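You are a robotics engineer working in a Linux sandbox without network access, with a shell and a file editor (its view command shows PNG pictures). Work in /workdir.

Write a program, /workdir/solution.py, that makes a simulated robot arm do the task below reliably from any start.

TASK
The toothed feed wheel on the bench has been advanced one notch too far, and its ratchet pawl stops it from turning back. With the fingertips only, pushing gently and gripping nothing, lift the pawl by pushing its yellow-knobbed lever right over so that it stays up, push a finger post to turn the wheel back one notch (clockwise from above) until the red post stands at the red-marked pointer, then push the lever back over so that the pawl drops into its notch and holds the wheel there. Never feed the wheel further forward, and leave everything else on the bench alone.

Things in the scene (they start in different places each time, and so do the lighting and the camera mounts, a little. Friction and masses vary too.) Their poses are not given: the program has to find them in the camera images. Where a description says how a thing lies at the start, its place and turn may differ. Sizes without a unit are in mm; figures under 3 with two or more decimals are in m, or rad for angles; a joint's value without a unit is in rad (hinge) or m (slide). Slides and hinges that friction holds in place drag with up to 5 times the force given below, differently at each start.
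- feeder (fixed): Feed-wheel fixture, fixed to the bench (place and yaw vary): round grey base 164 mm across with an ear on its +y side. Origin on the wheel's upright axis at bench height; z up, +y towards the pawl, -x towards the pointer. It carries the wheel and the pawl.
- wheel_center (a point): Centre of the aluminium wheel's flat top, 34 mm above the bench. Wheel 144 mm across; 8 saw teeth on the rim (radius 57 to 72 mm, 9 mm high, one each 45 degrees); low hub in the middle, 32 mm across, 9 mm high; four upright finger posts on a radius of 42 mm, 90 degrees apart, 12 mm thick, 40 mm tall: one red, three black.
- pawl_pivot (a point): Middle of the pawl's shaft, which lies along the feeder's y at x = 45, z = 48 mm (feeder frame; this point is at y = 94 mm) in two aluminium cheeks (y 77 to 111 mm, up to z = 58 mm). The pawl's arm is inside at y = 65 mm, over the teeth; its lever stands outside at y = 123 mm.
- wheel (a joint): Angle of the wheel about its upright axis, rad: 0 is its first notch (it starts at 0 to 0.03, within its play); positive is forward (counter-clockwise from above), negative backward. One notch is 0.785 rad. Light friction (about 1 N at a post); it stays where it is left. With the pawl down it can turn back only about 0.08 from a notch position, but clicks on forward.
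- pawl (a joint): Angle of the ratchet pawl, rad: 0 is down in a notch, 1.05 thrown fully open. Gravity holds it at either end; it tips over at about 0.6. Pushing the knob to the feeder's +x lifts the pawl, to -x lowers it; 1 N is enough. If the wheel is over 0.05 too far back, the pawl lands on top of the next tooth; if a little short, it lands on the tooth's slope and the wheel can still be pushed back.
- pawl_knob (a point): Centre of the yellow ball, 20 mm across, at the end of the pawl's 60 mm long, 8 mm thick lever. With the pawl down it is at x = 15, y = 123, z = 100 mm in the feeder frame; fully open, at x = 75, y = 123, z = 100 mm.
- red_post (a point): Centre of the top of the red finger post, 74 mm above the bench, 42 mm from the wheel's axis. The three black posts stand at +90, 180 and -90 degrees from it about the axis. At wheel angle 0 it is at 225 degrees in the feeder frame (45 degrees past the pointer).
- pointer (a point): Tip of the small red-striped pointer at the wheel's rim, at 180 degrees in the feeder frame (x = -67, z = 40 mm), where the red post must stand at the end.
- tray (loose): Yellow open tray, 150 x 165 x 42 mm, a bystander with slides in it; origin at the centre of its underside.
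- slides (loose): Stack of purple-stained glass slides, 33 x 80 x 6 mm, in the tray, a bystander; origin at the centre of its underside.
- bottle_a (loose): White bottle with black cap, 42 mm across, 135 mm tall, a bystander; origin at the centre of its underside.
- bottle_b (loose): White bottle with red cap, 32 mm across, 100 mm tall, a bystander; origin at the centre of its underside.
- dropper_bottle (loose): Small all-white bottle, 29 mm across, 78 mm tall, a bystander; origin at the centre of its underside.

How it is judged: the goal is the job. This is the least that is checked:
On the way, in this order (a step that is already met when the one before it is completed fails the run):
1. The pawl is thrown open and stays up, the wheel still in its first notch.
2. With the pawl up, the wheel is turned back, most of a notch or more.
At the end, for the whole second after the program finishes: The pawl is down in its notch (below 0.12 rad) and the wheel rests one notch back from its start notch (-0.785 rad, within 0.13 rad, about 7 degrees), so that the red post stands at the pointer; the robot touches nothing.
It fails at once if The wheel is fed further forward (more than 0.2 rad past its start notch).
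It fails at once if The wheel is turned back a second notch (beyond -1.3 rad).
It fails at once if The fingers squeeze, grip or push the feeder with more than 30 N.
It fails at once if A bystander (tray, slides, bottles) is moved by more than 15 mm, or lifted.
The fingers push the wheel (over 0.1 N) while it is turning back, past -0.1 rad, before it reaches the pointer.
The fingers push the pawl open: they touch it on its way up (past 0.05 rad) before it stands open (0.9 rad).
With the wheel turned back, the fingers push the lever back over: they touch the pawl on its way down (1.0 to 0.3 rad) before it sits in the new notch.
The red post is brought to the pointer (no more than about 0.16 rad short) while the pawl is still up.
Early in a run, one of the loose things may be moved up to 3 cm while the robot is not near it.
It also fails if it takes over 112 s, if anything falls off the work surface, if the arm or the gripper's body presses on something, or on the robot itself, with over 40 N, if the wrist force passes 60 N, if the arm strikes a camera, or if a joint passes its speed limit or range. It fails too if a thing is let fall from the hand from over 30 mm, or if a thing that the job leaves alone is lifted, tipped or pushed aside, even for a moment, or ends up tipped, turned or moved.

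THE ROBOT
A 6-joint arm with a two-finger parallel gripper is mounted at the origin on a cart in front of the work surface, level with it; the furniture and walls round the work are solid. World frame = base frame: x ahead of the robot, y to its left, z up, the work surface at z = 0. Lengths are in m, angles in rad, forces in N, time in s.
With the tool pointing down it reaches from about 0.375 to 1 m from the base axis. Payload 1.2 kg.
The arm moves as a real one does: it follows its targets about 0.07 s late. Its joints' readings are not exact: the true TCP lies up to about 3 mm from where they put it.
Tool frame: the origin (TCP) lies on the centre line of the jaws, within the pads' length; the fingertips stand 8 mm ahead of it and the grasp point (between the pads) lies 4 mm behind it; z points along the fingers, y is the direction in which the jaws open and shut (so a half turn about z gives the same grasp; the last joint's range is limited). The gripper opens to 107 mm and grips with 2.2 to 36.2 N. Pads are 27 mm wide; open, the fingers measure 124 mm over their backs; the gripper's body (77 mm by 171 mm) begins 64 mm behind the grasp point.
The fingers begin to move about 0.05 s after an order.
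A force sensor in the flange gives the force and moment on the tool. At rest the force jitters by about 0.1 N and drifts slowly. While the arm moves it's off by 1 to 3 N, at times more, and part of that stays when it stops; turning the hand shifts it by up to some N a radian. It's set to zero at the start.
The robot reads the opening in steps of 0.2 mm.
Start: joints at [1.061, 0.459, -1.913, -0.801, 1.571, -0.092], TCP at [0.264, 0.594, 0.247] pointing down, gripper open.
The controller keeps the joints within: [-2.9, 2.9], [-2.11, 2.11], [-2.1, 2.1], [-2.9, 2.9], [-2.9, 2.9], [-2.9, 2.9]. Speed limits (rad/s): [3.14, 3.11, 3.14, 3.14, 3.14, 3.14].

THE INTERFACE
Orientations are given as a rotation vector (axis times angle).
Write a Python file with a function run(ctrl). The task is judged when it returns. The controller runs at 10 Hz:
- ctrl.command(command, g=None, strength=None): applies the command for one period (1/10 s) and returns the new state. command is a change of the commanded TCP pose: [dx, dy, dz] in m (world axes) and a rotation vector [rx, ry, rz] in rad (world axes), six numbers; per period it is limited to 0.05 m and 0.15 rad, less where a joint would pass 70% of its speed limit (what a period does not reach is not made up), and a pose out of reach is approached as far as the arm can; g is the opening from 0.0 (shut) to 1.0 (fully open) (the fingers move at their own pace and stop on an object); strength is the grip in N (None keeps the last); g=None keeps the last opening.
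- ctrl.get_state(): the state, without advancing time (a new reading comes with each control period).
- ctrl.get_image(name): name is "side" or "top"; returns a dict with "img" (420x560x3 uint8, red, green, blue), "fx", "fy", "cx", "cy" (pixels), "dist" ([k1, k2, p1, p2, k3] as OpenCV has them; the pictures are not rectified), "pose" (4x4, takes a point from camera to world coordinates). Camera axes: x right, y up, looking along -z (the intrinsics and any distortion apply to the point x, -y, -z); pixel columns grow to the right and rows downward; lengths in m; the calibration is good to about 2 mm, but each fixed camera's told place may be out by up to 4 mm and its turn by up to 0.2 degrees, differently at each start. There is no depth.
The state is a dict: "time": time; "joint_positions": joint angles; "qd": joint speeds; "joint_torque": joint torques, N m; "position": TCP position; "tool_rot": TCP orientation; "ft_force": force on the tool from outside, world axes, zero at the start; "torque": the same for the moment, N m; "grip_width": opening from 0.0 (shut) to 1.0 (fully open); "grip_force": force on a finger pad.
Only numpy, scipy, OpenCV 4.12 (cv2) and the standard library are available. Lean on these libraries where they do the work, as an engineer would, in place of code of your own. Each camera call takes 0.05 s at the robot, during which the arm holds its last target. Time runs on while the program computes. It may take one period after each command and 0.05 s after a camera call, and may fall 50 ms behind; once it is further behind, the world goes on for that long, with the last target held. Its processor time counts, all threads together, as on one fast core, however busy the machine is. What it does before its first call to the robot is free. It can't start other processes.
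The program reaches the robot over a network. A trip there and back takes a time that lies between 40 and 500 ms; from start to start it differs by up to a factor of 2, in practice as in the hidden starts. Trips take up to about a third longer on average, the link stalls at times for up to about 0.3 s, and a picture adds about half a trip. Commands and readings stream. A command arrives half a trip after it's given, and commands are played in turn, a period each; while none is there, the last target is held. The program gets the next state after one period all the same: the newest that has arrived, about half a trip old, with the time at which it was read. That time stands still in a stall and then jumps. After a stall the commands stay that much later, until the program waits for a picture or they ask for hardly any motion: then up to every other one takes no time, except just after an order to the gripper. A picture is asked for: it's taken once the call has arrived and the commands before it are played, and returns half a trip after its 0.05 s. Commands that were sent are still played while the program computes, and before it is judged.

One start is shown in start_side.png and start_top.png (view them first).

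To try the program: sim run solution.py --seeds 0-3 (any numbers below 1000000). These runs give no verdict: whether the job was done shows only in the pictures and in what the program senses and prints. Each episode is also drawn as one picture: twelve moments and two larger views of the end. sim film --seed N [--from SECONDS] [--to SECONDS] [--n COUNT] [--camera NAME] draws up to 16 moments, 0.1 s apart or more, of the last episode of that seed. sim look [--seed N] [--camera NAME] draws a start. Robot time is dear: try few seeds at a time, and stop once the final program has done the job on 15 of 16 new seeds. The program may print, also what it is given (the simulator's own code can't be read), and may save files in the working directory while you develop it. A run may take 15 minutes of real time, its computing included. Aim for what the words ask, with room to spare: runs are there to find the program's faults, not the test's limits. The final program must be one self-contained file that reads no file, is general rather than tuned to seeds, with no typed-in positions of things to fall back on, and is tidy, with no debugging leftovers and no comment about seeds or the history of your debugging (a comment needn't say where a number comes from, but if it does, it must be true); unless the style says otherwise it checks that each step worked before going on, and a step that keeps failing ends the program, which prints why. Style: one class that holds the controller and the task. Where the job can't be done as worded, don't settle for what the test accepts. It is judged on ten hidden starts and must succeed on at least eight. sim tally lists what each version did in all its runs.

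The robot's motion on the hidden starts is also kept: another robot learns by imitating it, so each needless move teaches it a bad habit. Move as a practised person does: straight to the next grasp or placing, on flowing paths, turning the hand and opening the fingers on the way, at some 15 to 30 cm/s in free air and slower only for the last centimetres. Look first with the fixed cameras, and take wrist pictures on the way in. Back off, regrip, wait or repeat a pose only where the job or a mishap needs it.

View /workdir/start_side.png

View /workdir/start_top.png

```bash
cd /workdir; ls -la; sim --help; sim run --help; sim look --help; sim film --help; nproc; python3 -V
```

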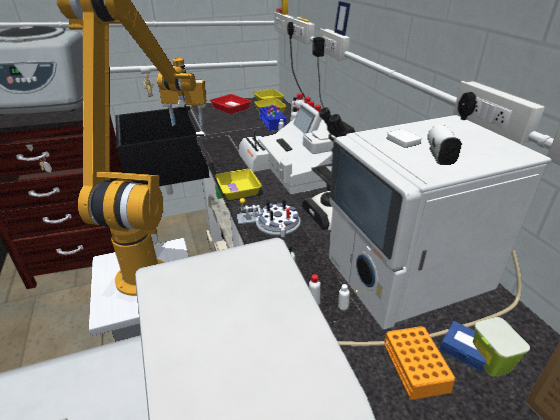

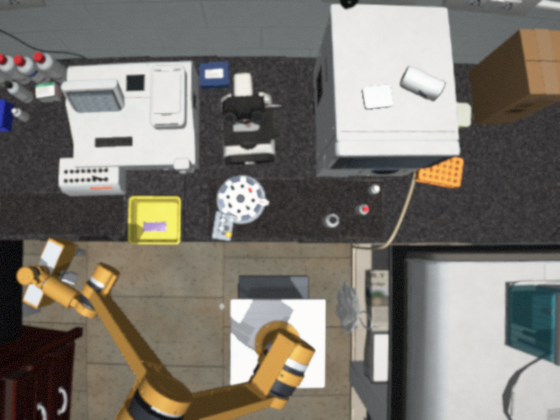

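```text
total 728
drwxr-xr-x  3 agent agent   4096 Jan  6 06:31 .
drwxr-xr-x 23 root  root    4096 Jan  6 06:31 ..
drwxr-xr-x  2 agent agent   4096 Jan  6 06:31 pics
-rw-r--r--  1 agent agent 386592 Jan  1  1970 start_side.png
-rw-r--r--  1 agent agent 342249 Jan  1  1970 start_top.png
usage: sim [-h] {run,look,film,tally} ...

positional arguments:
  {run,look,film,tally}

options:
  -h, --help            show this help message and exit
usage: sim run [-h] [--seeds SEEDS] [--film] program

positional arguments:
  program

options:
  -h, --help     show this help message and exit
  --seeds SEEDS
  --film
usage: sim look [-h] [--seed SEED] [--camera CAMERA]

options:
  -h, --help       show this help message and exit
  --seed SEED
  --camera CAMERA
usage: sim film [-h] [--seed SEED] [--from START] [--to STOP] [--n N]
                [--camera CAMERA]

options:
  -h, --help       show this help message and exit
  --seed SEED
  --from START
  --to STOP
  --n N
  --camera CAMERA
4
Python 3.13.15
```

```bash
cd /workdir; mkdir -p data; cat > grab.py <<'E'
import numpy as np, pickle, time, os
def run(ctrl):
    s=ctrl.get_state()
    d={'state':s}
    for n in ('top','side'):
        d[n]=ctrl.get_image(n)
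    d['top2']=ctrl.get_image('top')
    k=len(os.listdir('data'))
    pickle.dump(d,open(f'data/g{k}_{int(time.time()*1000)%100000}.pkl','wb'))
    print(s, ctrl.get_state()['time'])
    for n in ('top','side'):
        print({k:v for k,v in d[n].items() if k!='img'})
E
sim run grab.py --seeds 0-1; ls data pics; sim look --seed 2; sim tally
```

```text
seed 0: ran (2.77 s)
  peaks (forces smoothed over 0.04 s; joint_speed as a share of its limit): {'wrist_N': 0.02, 'joint_speed': 0.0}
  printed:
    {'time': 0.0, 'joint_positions': array([ 1.06059548,  0.45911933, -1.91327527, -0.80004042,  1.57080015,
           -0.09240902]), 'qd': array([ 5.07852837e-04, -9.39349706e-05, -5.14305787e-04,  3.02531702e-04,
           -4.76428208e-04,  5.25176965e-05]), 'joint_torque': array([ 1.73836817e-02, -2.07875889e+01,  8.19001885e+00, -1.96735335e+00,
           -3.65643432e-03,  7.74722238e-03]), 'position': array([0.26359937, 0.59381255, 0.24585938]), 'tool_rot': array([ 2.63322515e+00,  1.71207222e+00, -2.16819141e-03]), 'ft_force': array([0., 0., 0.]), 'torque': array([-3.92222105e-05, -5.51869032e-04,  3.33831317e-04]), 'grip_force': 0.0, 'grip_width': 1.000224803297115} 1.325
    {'fx': 418.0916901283346, 'fy': 418.0916901283346, 'cx': 271.97337005537366, 'cy': 213.85254501632392, 'dist': array([-0.11817959,  0.        ,  0.        ,  0.        ,  0.        ]), 'pose': array([[ 0.00411165,  0.99848624, -0.05484824,  0.38109866],
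           [-0.99999022,  0.00419471,  0.00139935,  0.05614844],
           [ 0.0016273 ,  0.05484195,  0.99849372,  1.39866972],
           [ 0.        ,  0.        ,  0.        ,  1.        ]])}
    {'fx': 397.0445056824226, 'fy': 397.0445056824226, 'cx': 275.7205809200705, 'cy': 213.60821875516112, 'dist': array([0.0041419, 0.       , 0.       , 0.       , 0.       ]), 'pose': array([[ 0.94712601,  0.19146157, -0.25747775,  0.09966129],
           [-0.32032686,  0.51789748, -0.7932042 , -1.01050991],
           [-0.01852104,  0.83374137,  0.55184445,  0.81041306],
           [ 0.        ,  0.        ,  0.        ,  1.        ]])}
seed 1: ran (3.32 s)
  peaks (forces smoothed over 0.04 s; joint_speed as a share of its limit): {'wrist_N': 0.02, 'joint_speed': 0.0}
  printed:
    {'time': 0.0, 'joint_positions': array([ 1.06059966,  0.45912315, -1.91328109, -0.80004457,  1.57080133,
           -0.09239798]), 'qd': array([-4.71676161e-08,  2.64099111e-04, -4.05979472e-04,  5.77641757e-04,
            9.36898967e-04,  6.93370865e-04]), 'joint_torque': array([ 2.15384665e-02, -2.08127129e+01,  8.19950152e+00, -1.96450804e+00,
            1.75154239e-02,  1.79253086e-02]), 'position': array([0.26359569, 0.59381202, 0.24585511]), 'tool_rot': array([ 2.63322975e+00,  1.71206234e+00, -2.17668052e-03]), 'ft_force': array([0., 0., 0.]), 'torque': array([0.00639648, 0.00426407, 0.00241026]), 'grip_force': 0.0, 'grip_width': 1.000224803297115} 1.8083
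    {'fx': 418.0916901283346, 'fy': 418.0916901283346, 'cx': 271.97337005537366, 'cy': 213.85254501632392, 'dist': array([-0.11817959,  0.        ,  0.        ,  0.        ,  0.        ]), 'pose': array([[-0.01938714,  0.99935902, -0.0300947 ,  0.38334844],
           [-0.99978569, -0.01915929,  0.00784136,  0.04470288],
           [ 0.00725974,  0.03024028,  0.99951629,  1.39577396],
           [ 0.        ,  0.        ,  0.        ,  1.        ]])}
    {'fx': 397.0445056824226, 'fy': 397.0445056824226, 'cx': 275.7205809200705, 'cy': 213.60821875516112, 'dist': array([0.0041419, 0.       , 0.       , 0.       , 0.       ]), 'pose': array([[ 0.95280862,  0.18217002, -0.24283702,  0.1171878 ],
           [-0.30345442,  0.54932187, -0.77856336, -1.00531041],
           [-0.00843521,  0.81551184,  0.57867891,  0.83337527],
           [ 0.        ,  0.        ,  0.        ,  1.        ]])}
2 run
data:
g0_18124.pkl
g1_18333.pkl

pics:
picture: /workdir/pics/look_1.png
version 1, grab.py: 2 runs, on seeds 0-1; peak wrist force 0 N, highest fall 0 mm, largest shift of a thing to be left alone 1 mm
The program as it stands hasn't run.
```

```bash
cd /workdir; for s in 3 4 5 6 7 8 9 10; do sim look --seed $s --camera top; done; ls -la pics; python3 -c "
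import cv2,glob
for f in glob.glob('pics/*'): print(f,cv2.imread(f).shape)
"
cat > crop.py <<'E'
import pickle,glob,cv2,numpy as np
rows=[]
for f in sorted(glob.glob('data/g*.pkl')):
    d=pickle.load(open(f,'rb'))
    r=[]
    for n,c in (('top',(240,205)),('side',(270,215))):
        im=d[n]['img'][c[1]-70:c[1]+70,c[0]-70:c[0]+70,::-1]
        r.append(cv2.resize(im,None,fx=5,fy=5,interpolation=cv2.INTER_CUBIC))
    rows.append(np.hstack(r))
cv2.imwrite('c.png',np.vstack(rows))
E
python3 crop.py
```

View /workdir/c.png

View /workdir/pics/look_1.png

```text
picture: /workdir/pics/look_2.png
picture: /workdir/pics/look_3.png
picture: /workdir/pics/look_4.png
picture: /workdir/pics/look_5.png
picture: /workdir/pics/look_6.png
picture: /workdir/pics/look_7.png
picture: /workdir/pics/look_8.png
picture: /workdir/pics/look_9.png
total 3060
drwxr-xr-x 2 agent agent   4096 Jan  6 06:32 .
drwxr-xr-x 4 agent agent   4096 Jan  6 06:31 ..
-rw-r--r-- 1 agent agent 380453 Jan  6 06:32 look_1.png
-rw-r--r-- 1 agent agent 341221 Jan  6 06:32 look_2.png
-rw-r--r-- 1 agent agent 342553 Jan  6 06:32 look_3.png
-rw-r--r-- 1 agent agent 344842 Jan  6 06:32 look_4.png
-rw-r--r-- 1 agent agent 338531 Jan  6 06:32 look_5.png
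-rw-r--r-- 1 agent agent 342891 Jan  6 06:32 look_6.png
-rw-r--r-- 1 agent agent 342949 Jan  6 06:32 look_7.png
-rw-r--r-- 1 agent agent 342608 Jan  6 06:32 look_8.png
-rw-r--r-- 1 agent agent 335708 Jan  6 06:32 look_9.png
pics/look_5.png (420, 560, 3)
pics/look_8.png (420, 560, 3)
pics/look_9.png (420, 560, 3)
pics/look_4.png (420, 560, 3)
pics/look_3.png (420, 560, 3)
pics/look_6.png (420, 560, 3)
pics/look_7.png (420, 560, 3)
pics/look_1.png (420, 560, 3)
pics/look_2.png (420, 560, 3)
```

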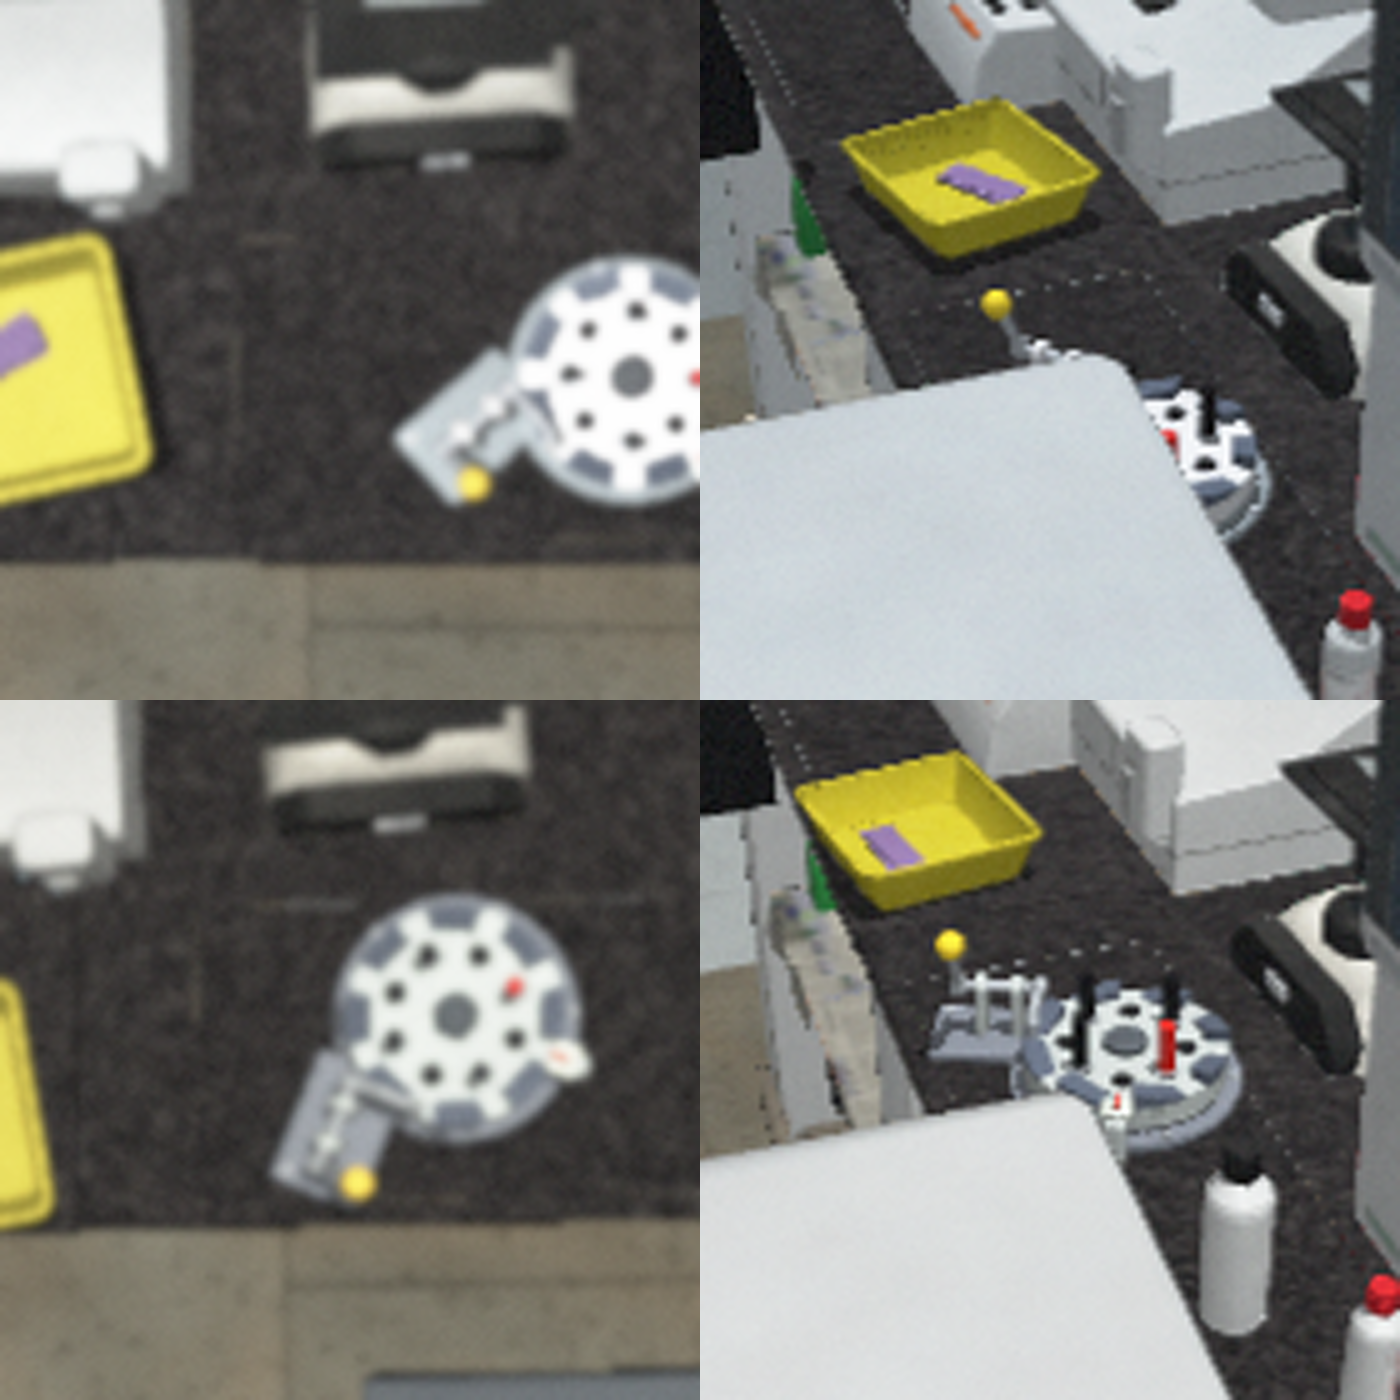

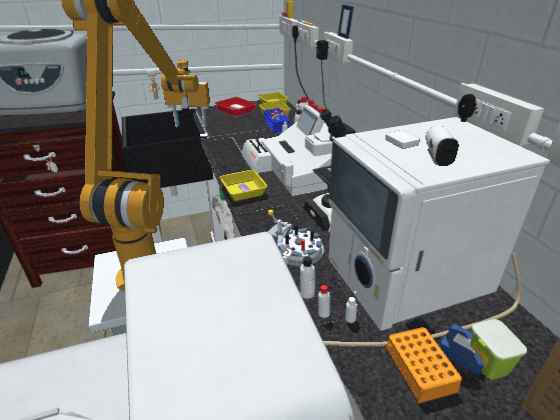

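```bash
cd /workdir; python3 -c "
import cv2,numpy as np
ims=[cv2.resize(cv2.imread(f'pics/look_{i}.png')[110:290,120:420],None,fx=2.4,fy=2.4,interpolation=cv2.INTER_CUBIC) for i in range(2,10)]
cv2.imwrite('c.png',np.vstack([np.hstack(ims[i:i+2]) for i in range(0,8,2)]))
import pickle,glob
d=pickle.load(open(sorted(glob.glob('data/g*'))[0],'rb'))
a=cv2.resize(d['side']['img'][20:170,110:260,::-1],None,fx=5,fy=5,interpolation=cv2.INTER_CUBIC)
b=cv2.resize(d['top']['img'][210:360,0:150,::-1],None,fx=5,fy=5,interpolation=cv2.INTER_CUBIC)
cv2.imwrite('d.png',np.hstack([a,b]))
"
```

View /workdir/c.png

View /workdir/d.png

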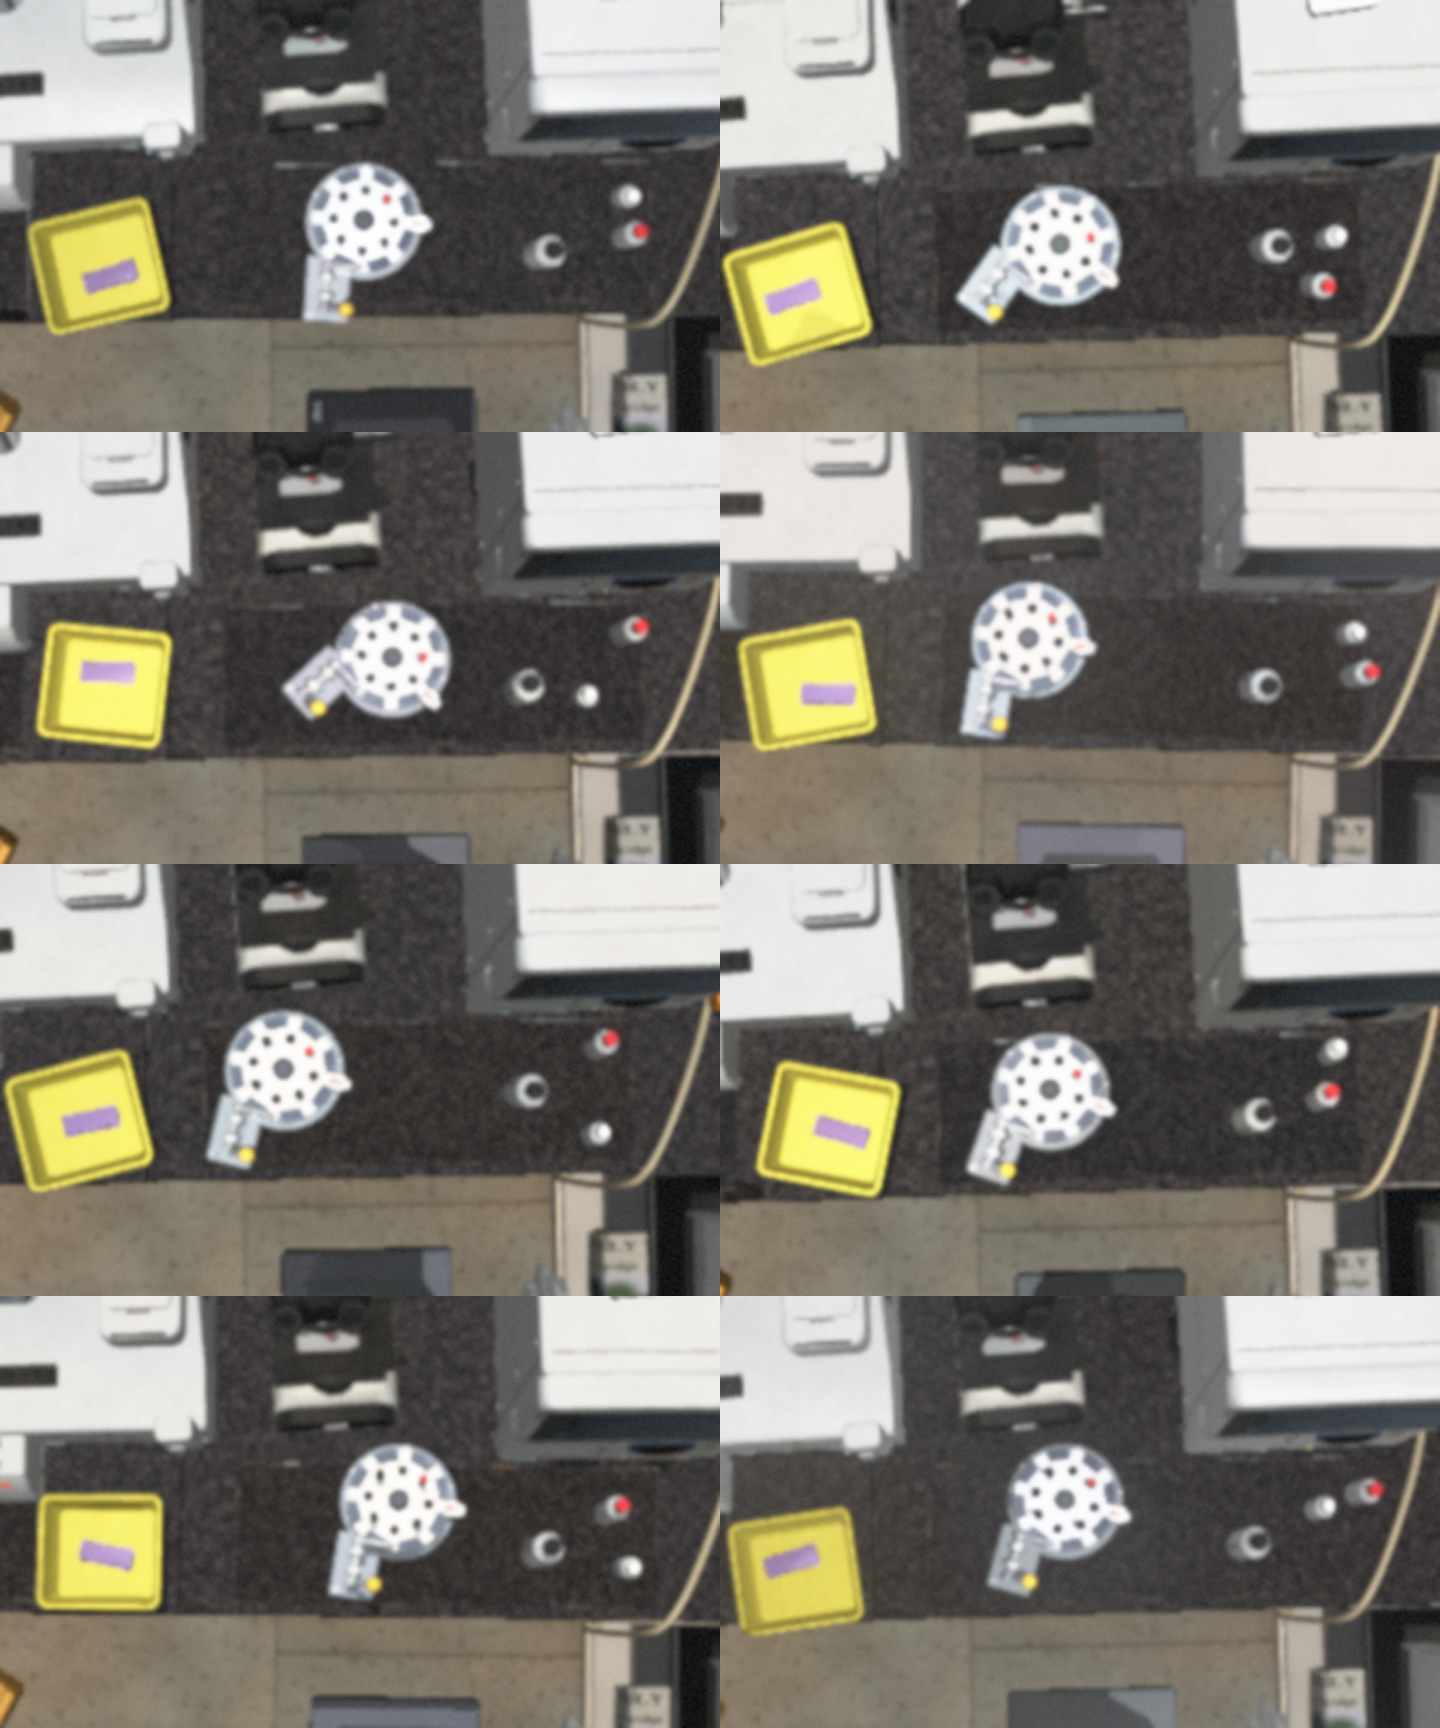

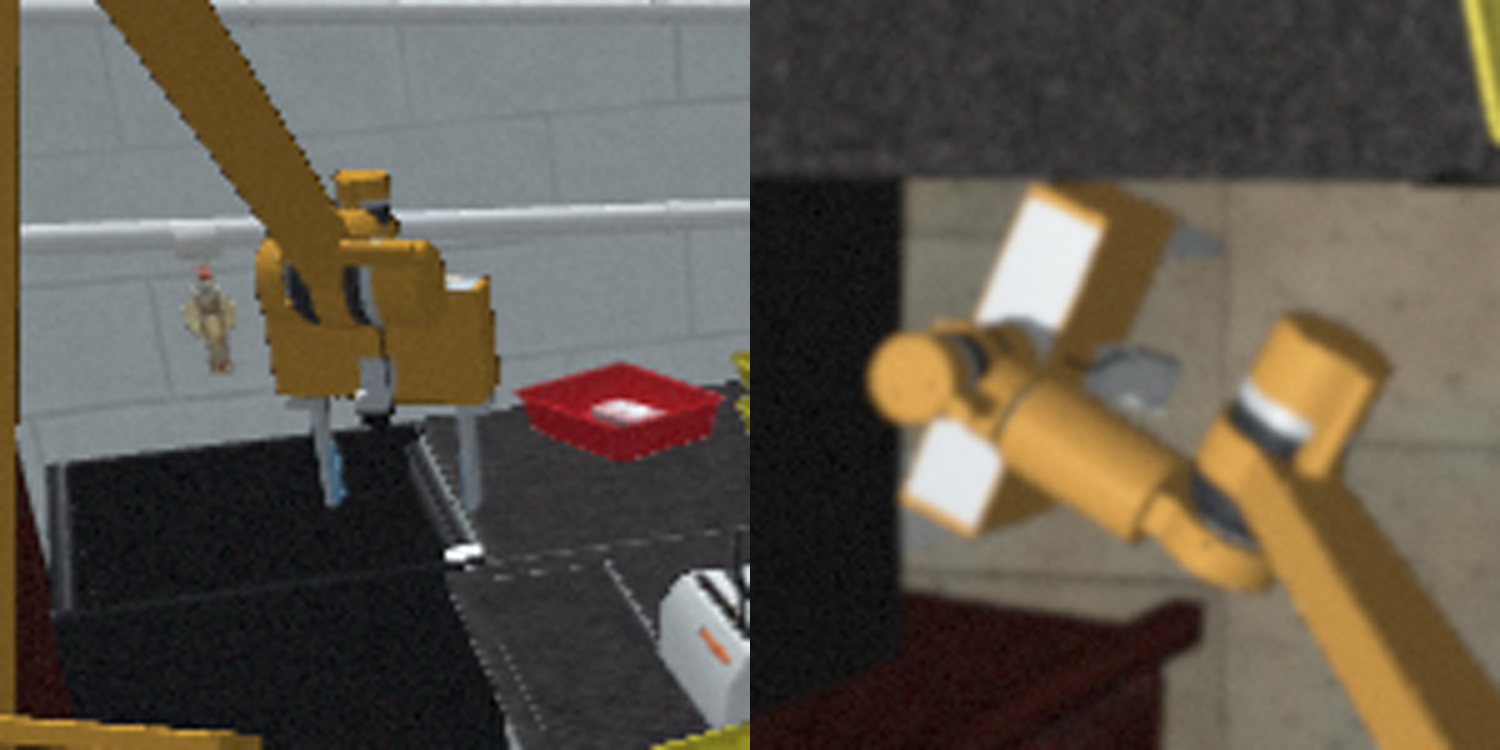

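```bash
cd /workdir; cat > vis.py <<'E'
import pickle,glob,cv2,numpy as np
def project(c,P):
    P=np.asarray(P,float);T=c['pose'];q=(P-T[:3,3])@T[:3,:3]
    x,y=q[...,0]/-q[...,2],q[...,1]/q[...,2];k=1+c['dist'][0]*(x*x+y*y)
    return np.stack([c['fx']*x*k+c['cx'],c['fy']*y*k+c['cy']],-1)
def back(c,uv,z):
    K=np.array([[c['fx'],0,c['cx']],[0,c['fy'],c['cy']],[0,0,1]])
    x,y=cv2.undistortPoints(np.array([[uv]],float),K,c['dist'])[0,0]
    d=c['pose'][:3,:3]@[x,-y,-1];o=c['pose'][:3,3]
    return o+d*(z-o[2])/d[2]
def knobs(c):
    h=cv2.cvtColor(c['img'],cv2.COLOR_RGB2HSV)
    m=cv2.inRange(h,(21,110,110),(35,255,255))
    n,l,st,ce=cv2.connectedComponentsWithStats(m)
    return [(ce[i],st[i,4],h[int(ce[i,1]+.5),int(ce[i,0]+.5)]) for i in range(1,n) if 12<st[i,4]<80]
if __name__=='__main__':
  o=[]
  for f,uv in zip(sorted(glob.glob('data/g*.pkl')),[(296,210),(261,198)]):
    d=pickle.load(open(f,'rb'));c=d['top']
    for n in('top','side'):
        for k in knobs(d[n]): print(n,k,back(d[n],k[0],.1))
    p=back(c,uv,.04);print(p, c['img'][275,30],cv2.cvtColor(c['img'],cv2.COLOR_RGB2HSV)[295,60], (c['img'].astype(float)-d['top2']['img']).std())
    g=np.linspace(.15,-.15,750);X,Y=np.meshgrid(g,g,indexing='ij')
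    u=project(c,np.stack([X+p[0],Y+p[1],X*0+.04],-1)).astype('f4')
    o.append(cv2.remap(c['img'],u,None,cv2.INTER_CUBIC)[...,::-1])
  cv2.imwrite('c.png',np.hstack(o))
E
python3 vis.py; for s in $(seq 11 70); do sim look --seed $s --camera top >/dev/null; done; ls pics | wc -l; sim tally
```

View /workdir/c.png

```text
top (array([265.03225806, 231.61290323]), np.int32(31), array([ 27, 148, 246], dtype=uint8)) [0.39712911 0.07564856 0.1       ]
side (array([288.30379747,   5.98734177]), np.int32(79), array([ 24, 201, 128], dtype=uint8)) [2.4533582  5.38953307 0.1       ]
side (array([307.0625,  17.625 ]), np.int32(16), array([ 23, 168, 146], dtype=uint8)) [2.23091161 4.10219407 0.1       ]
side (array([258.70967742, 205.29032258]), np.int32(31), array([ 26, 196, 219], dtype=uint8)) [0.39378108 0.07827702 0.1       ]
[ 0.4686304  -0.02397867  0.04      ] [83 76 65] [ 18 159 201] 2.156255111237997
top (array([241.5, 231.5]), np.int32(36), array([ 27, 150, 248], dtype=uint8)) [0.36949037 0.12998213 0.1       ]
side (array([313.26315789,   7.42105263]), np.int32(19), array([ 24, 198, 225], dtype=uint8)) [2.12012013 3.8451979  0.1       ]
side (array([249.58064516, 193.4516129 ]), np.int32(31), array([ 29, 187, 253], dtype=uint8)) [0.37592411 0.12391339 0.1       ]
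side (array([482.51388889, 345.48611111]), np.int32(72), array([ 27, 197, 123], dtype=uint8)) [ 0.69966769 -0.62845067  0.1       ]
[0.47636012 0.06870659 0.04      ] [131 103  62] [ 18 164 198] 2.2476659430726045
69
version 1, grab.py: 2 runs, on seeds 0-1; peak wrist force 0 N, highest fall 0 mm, largest shift of a thing to be left alone 1 mm
The program as it stands hasn't run.
```

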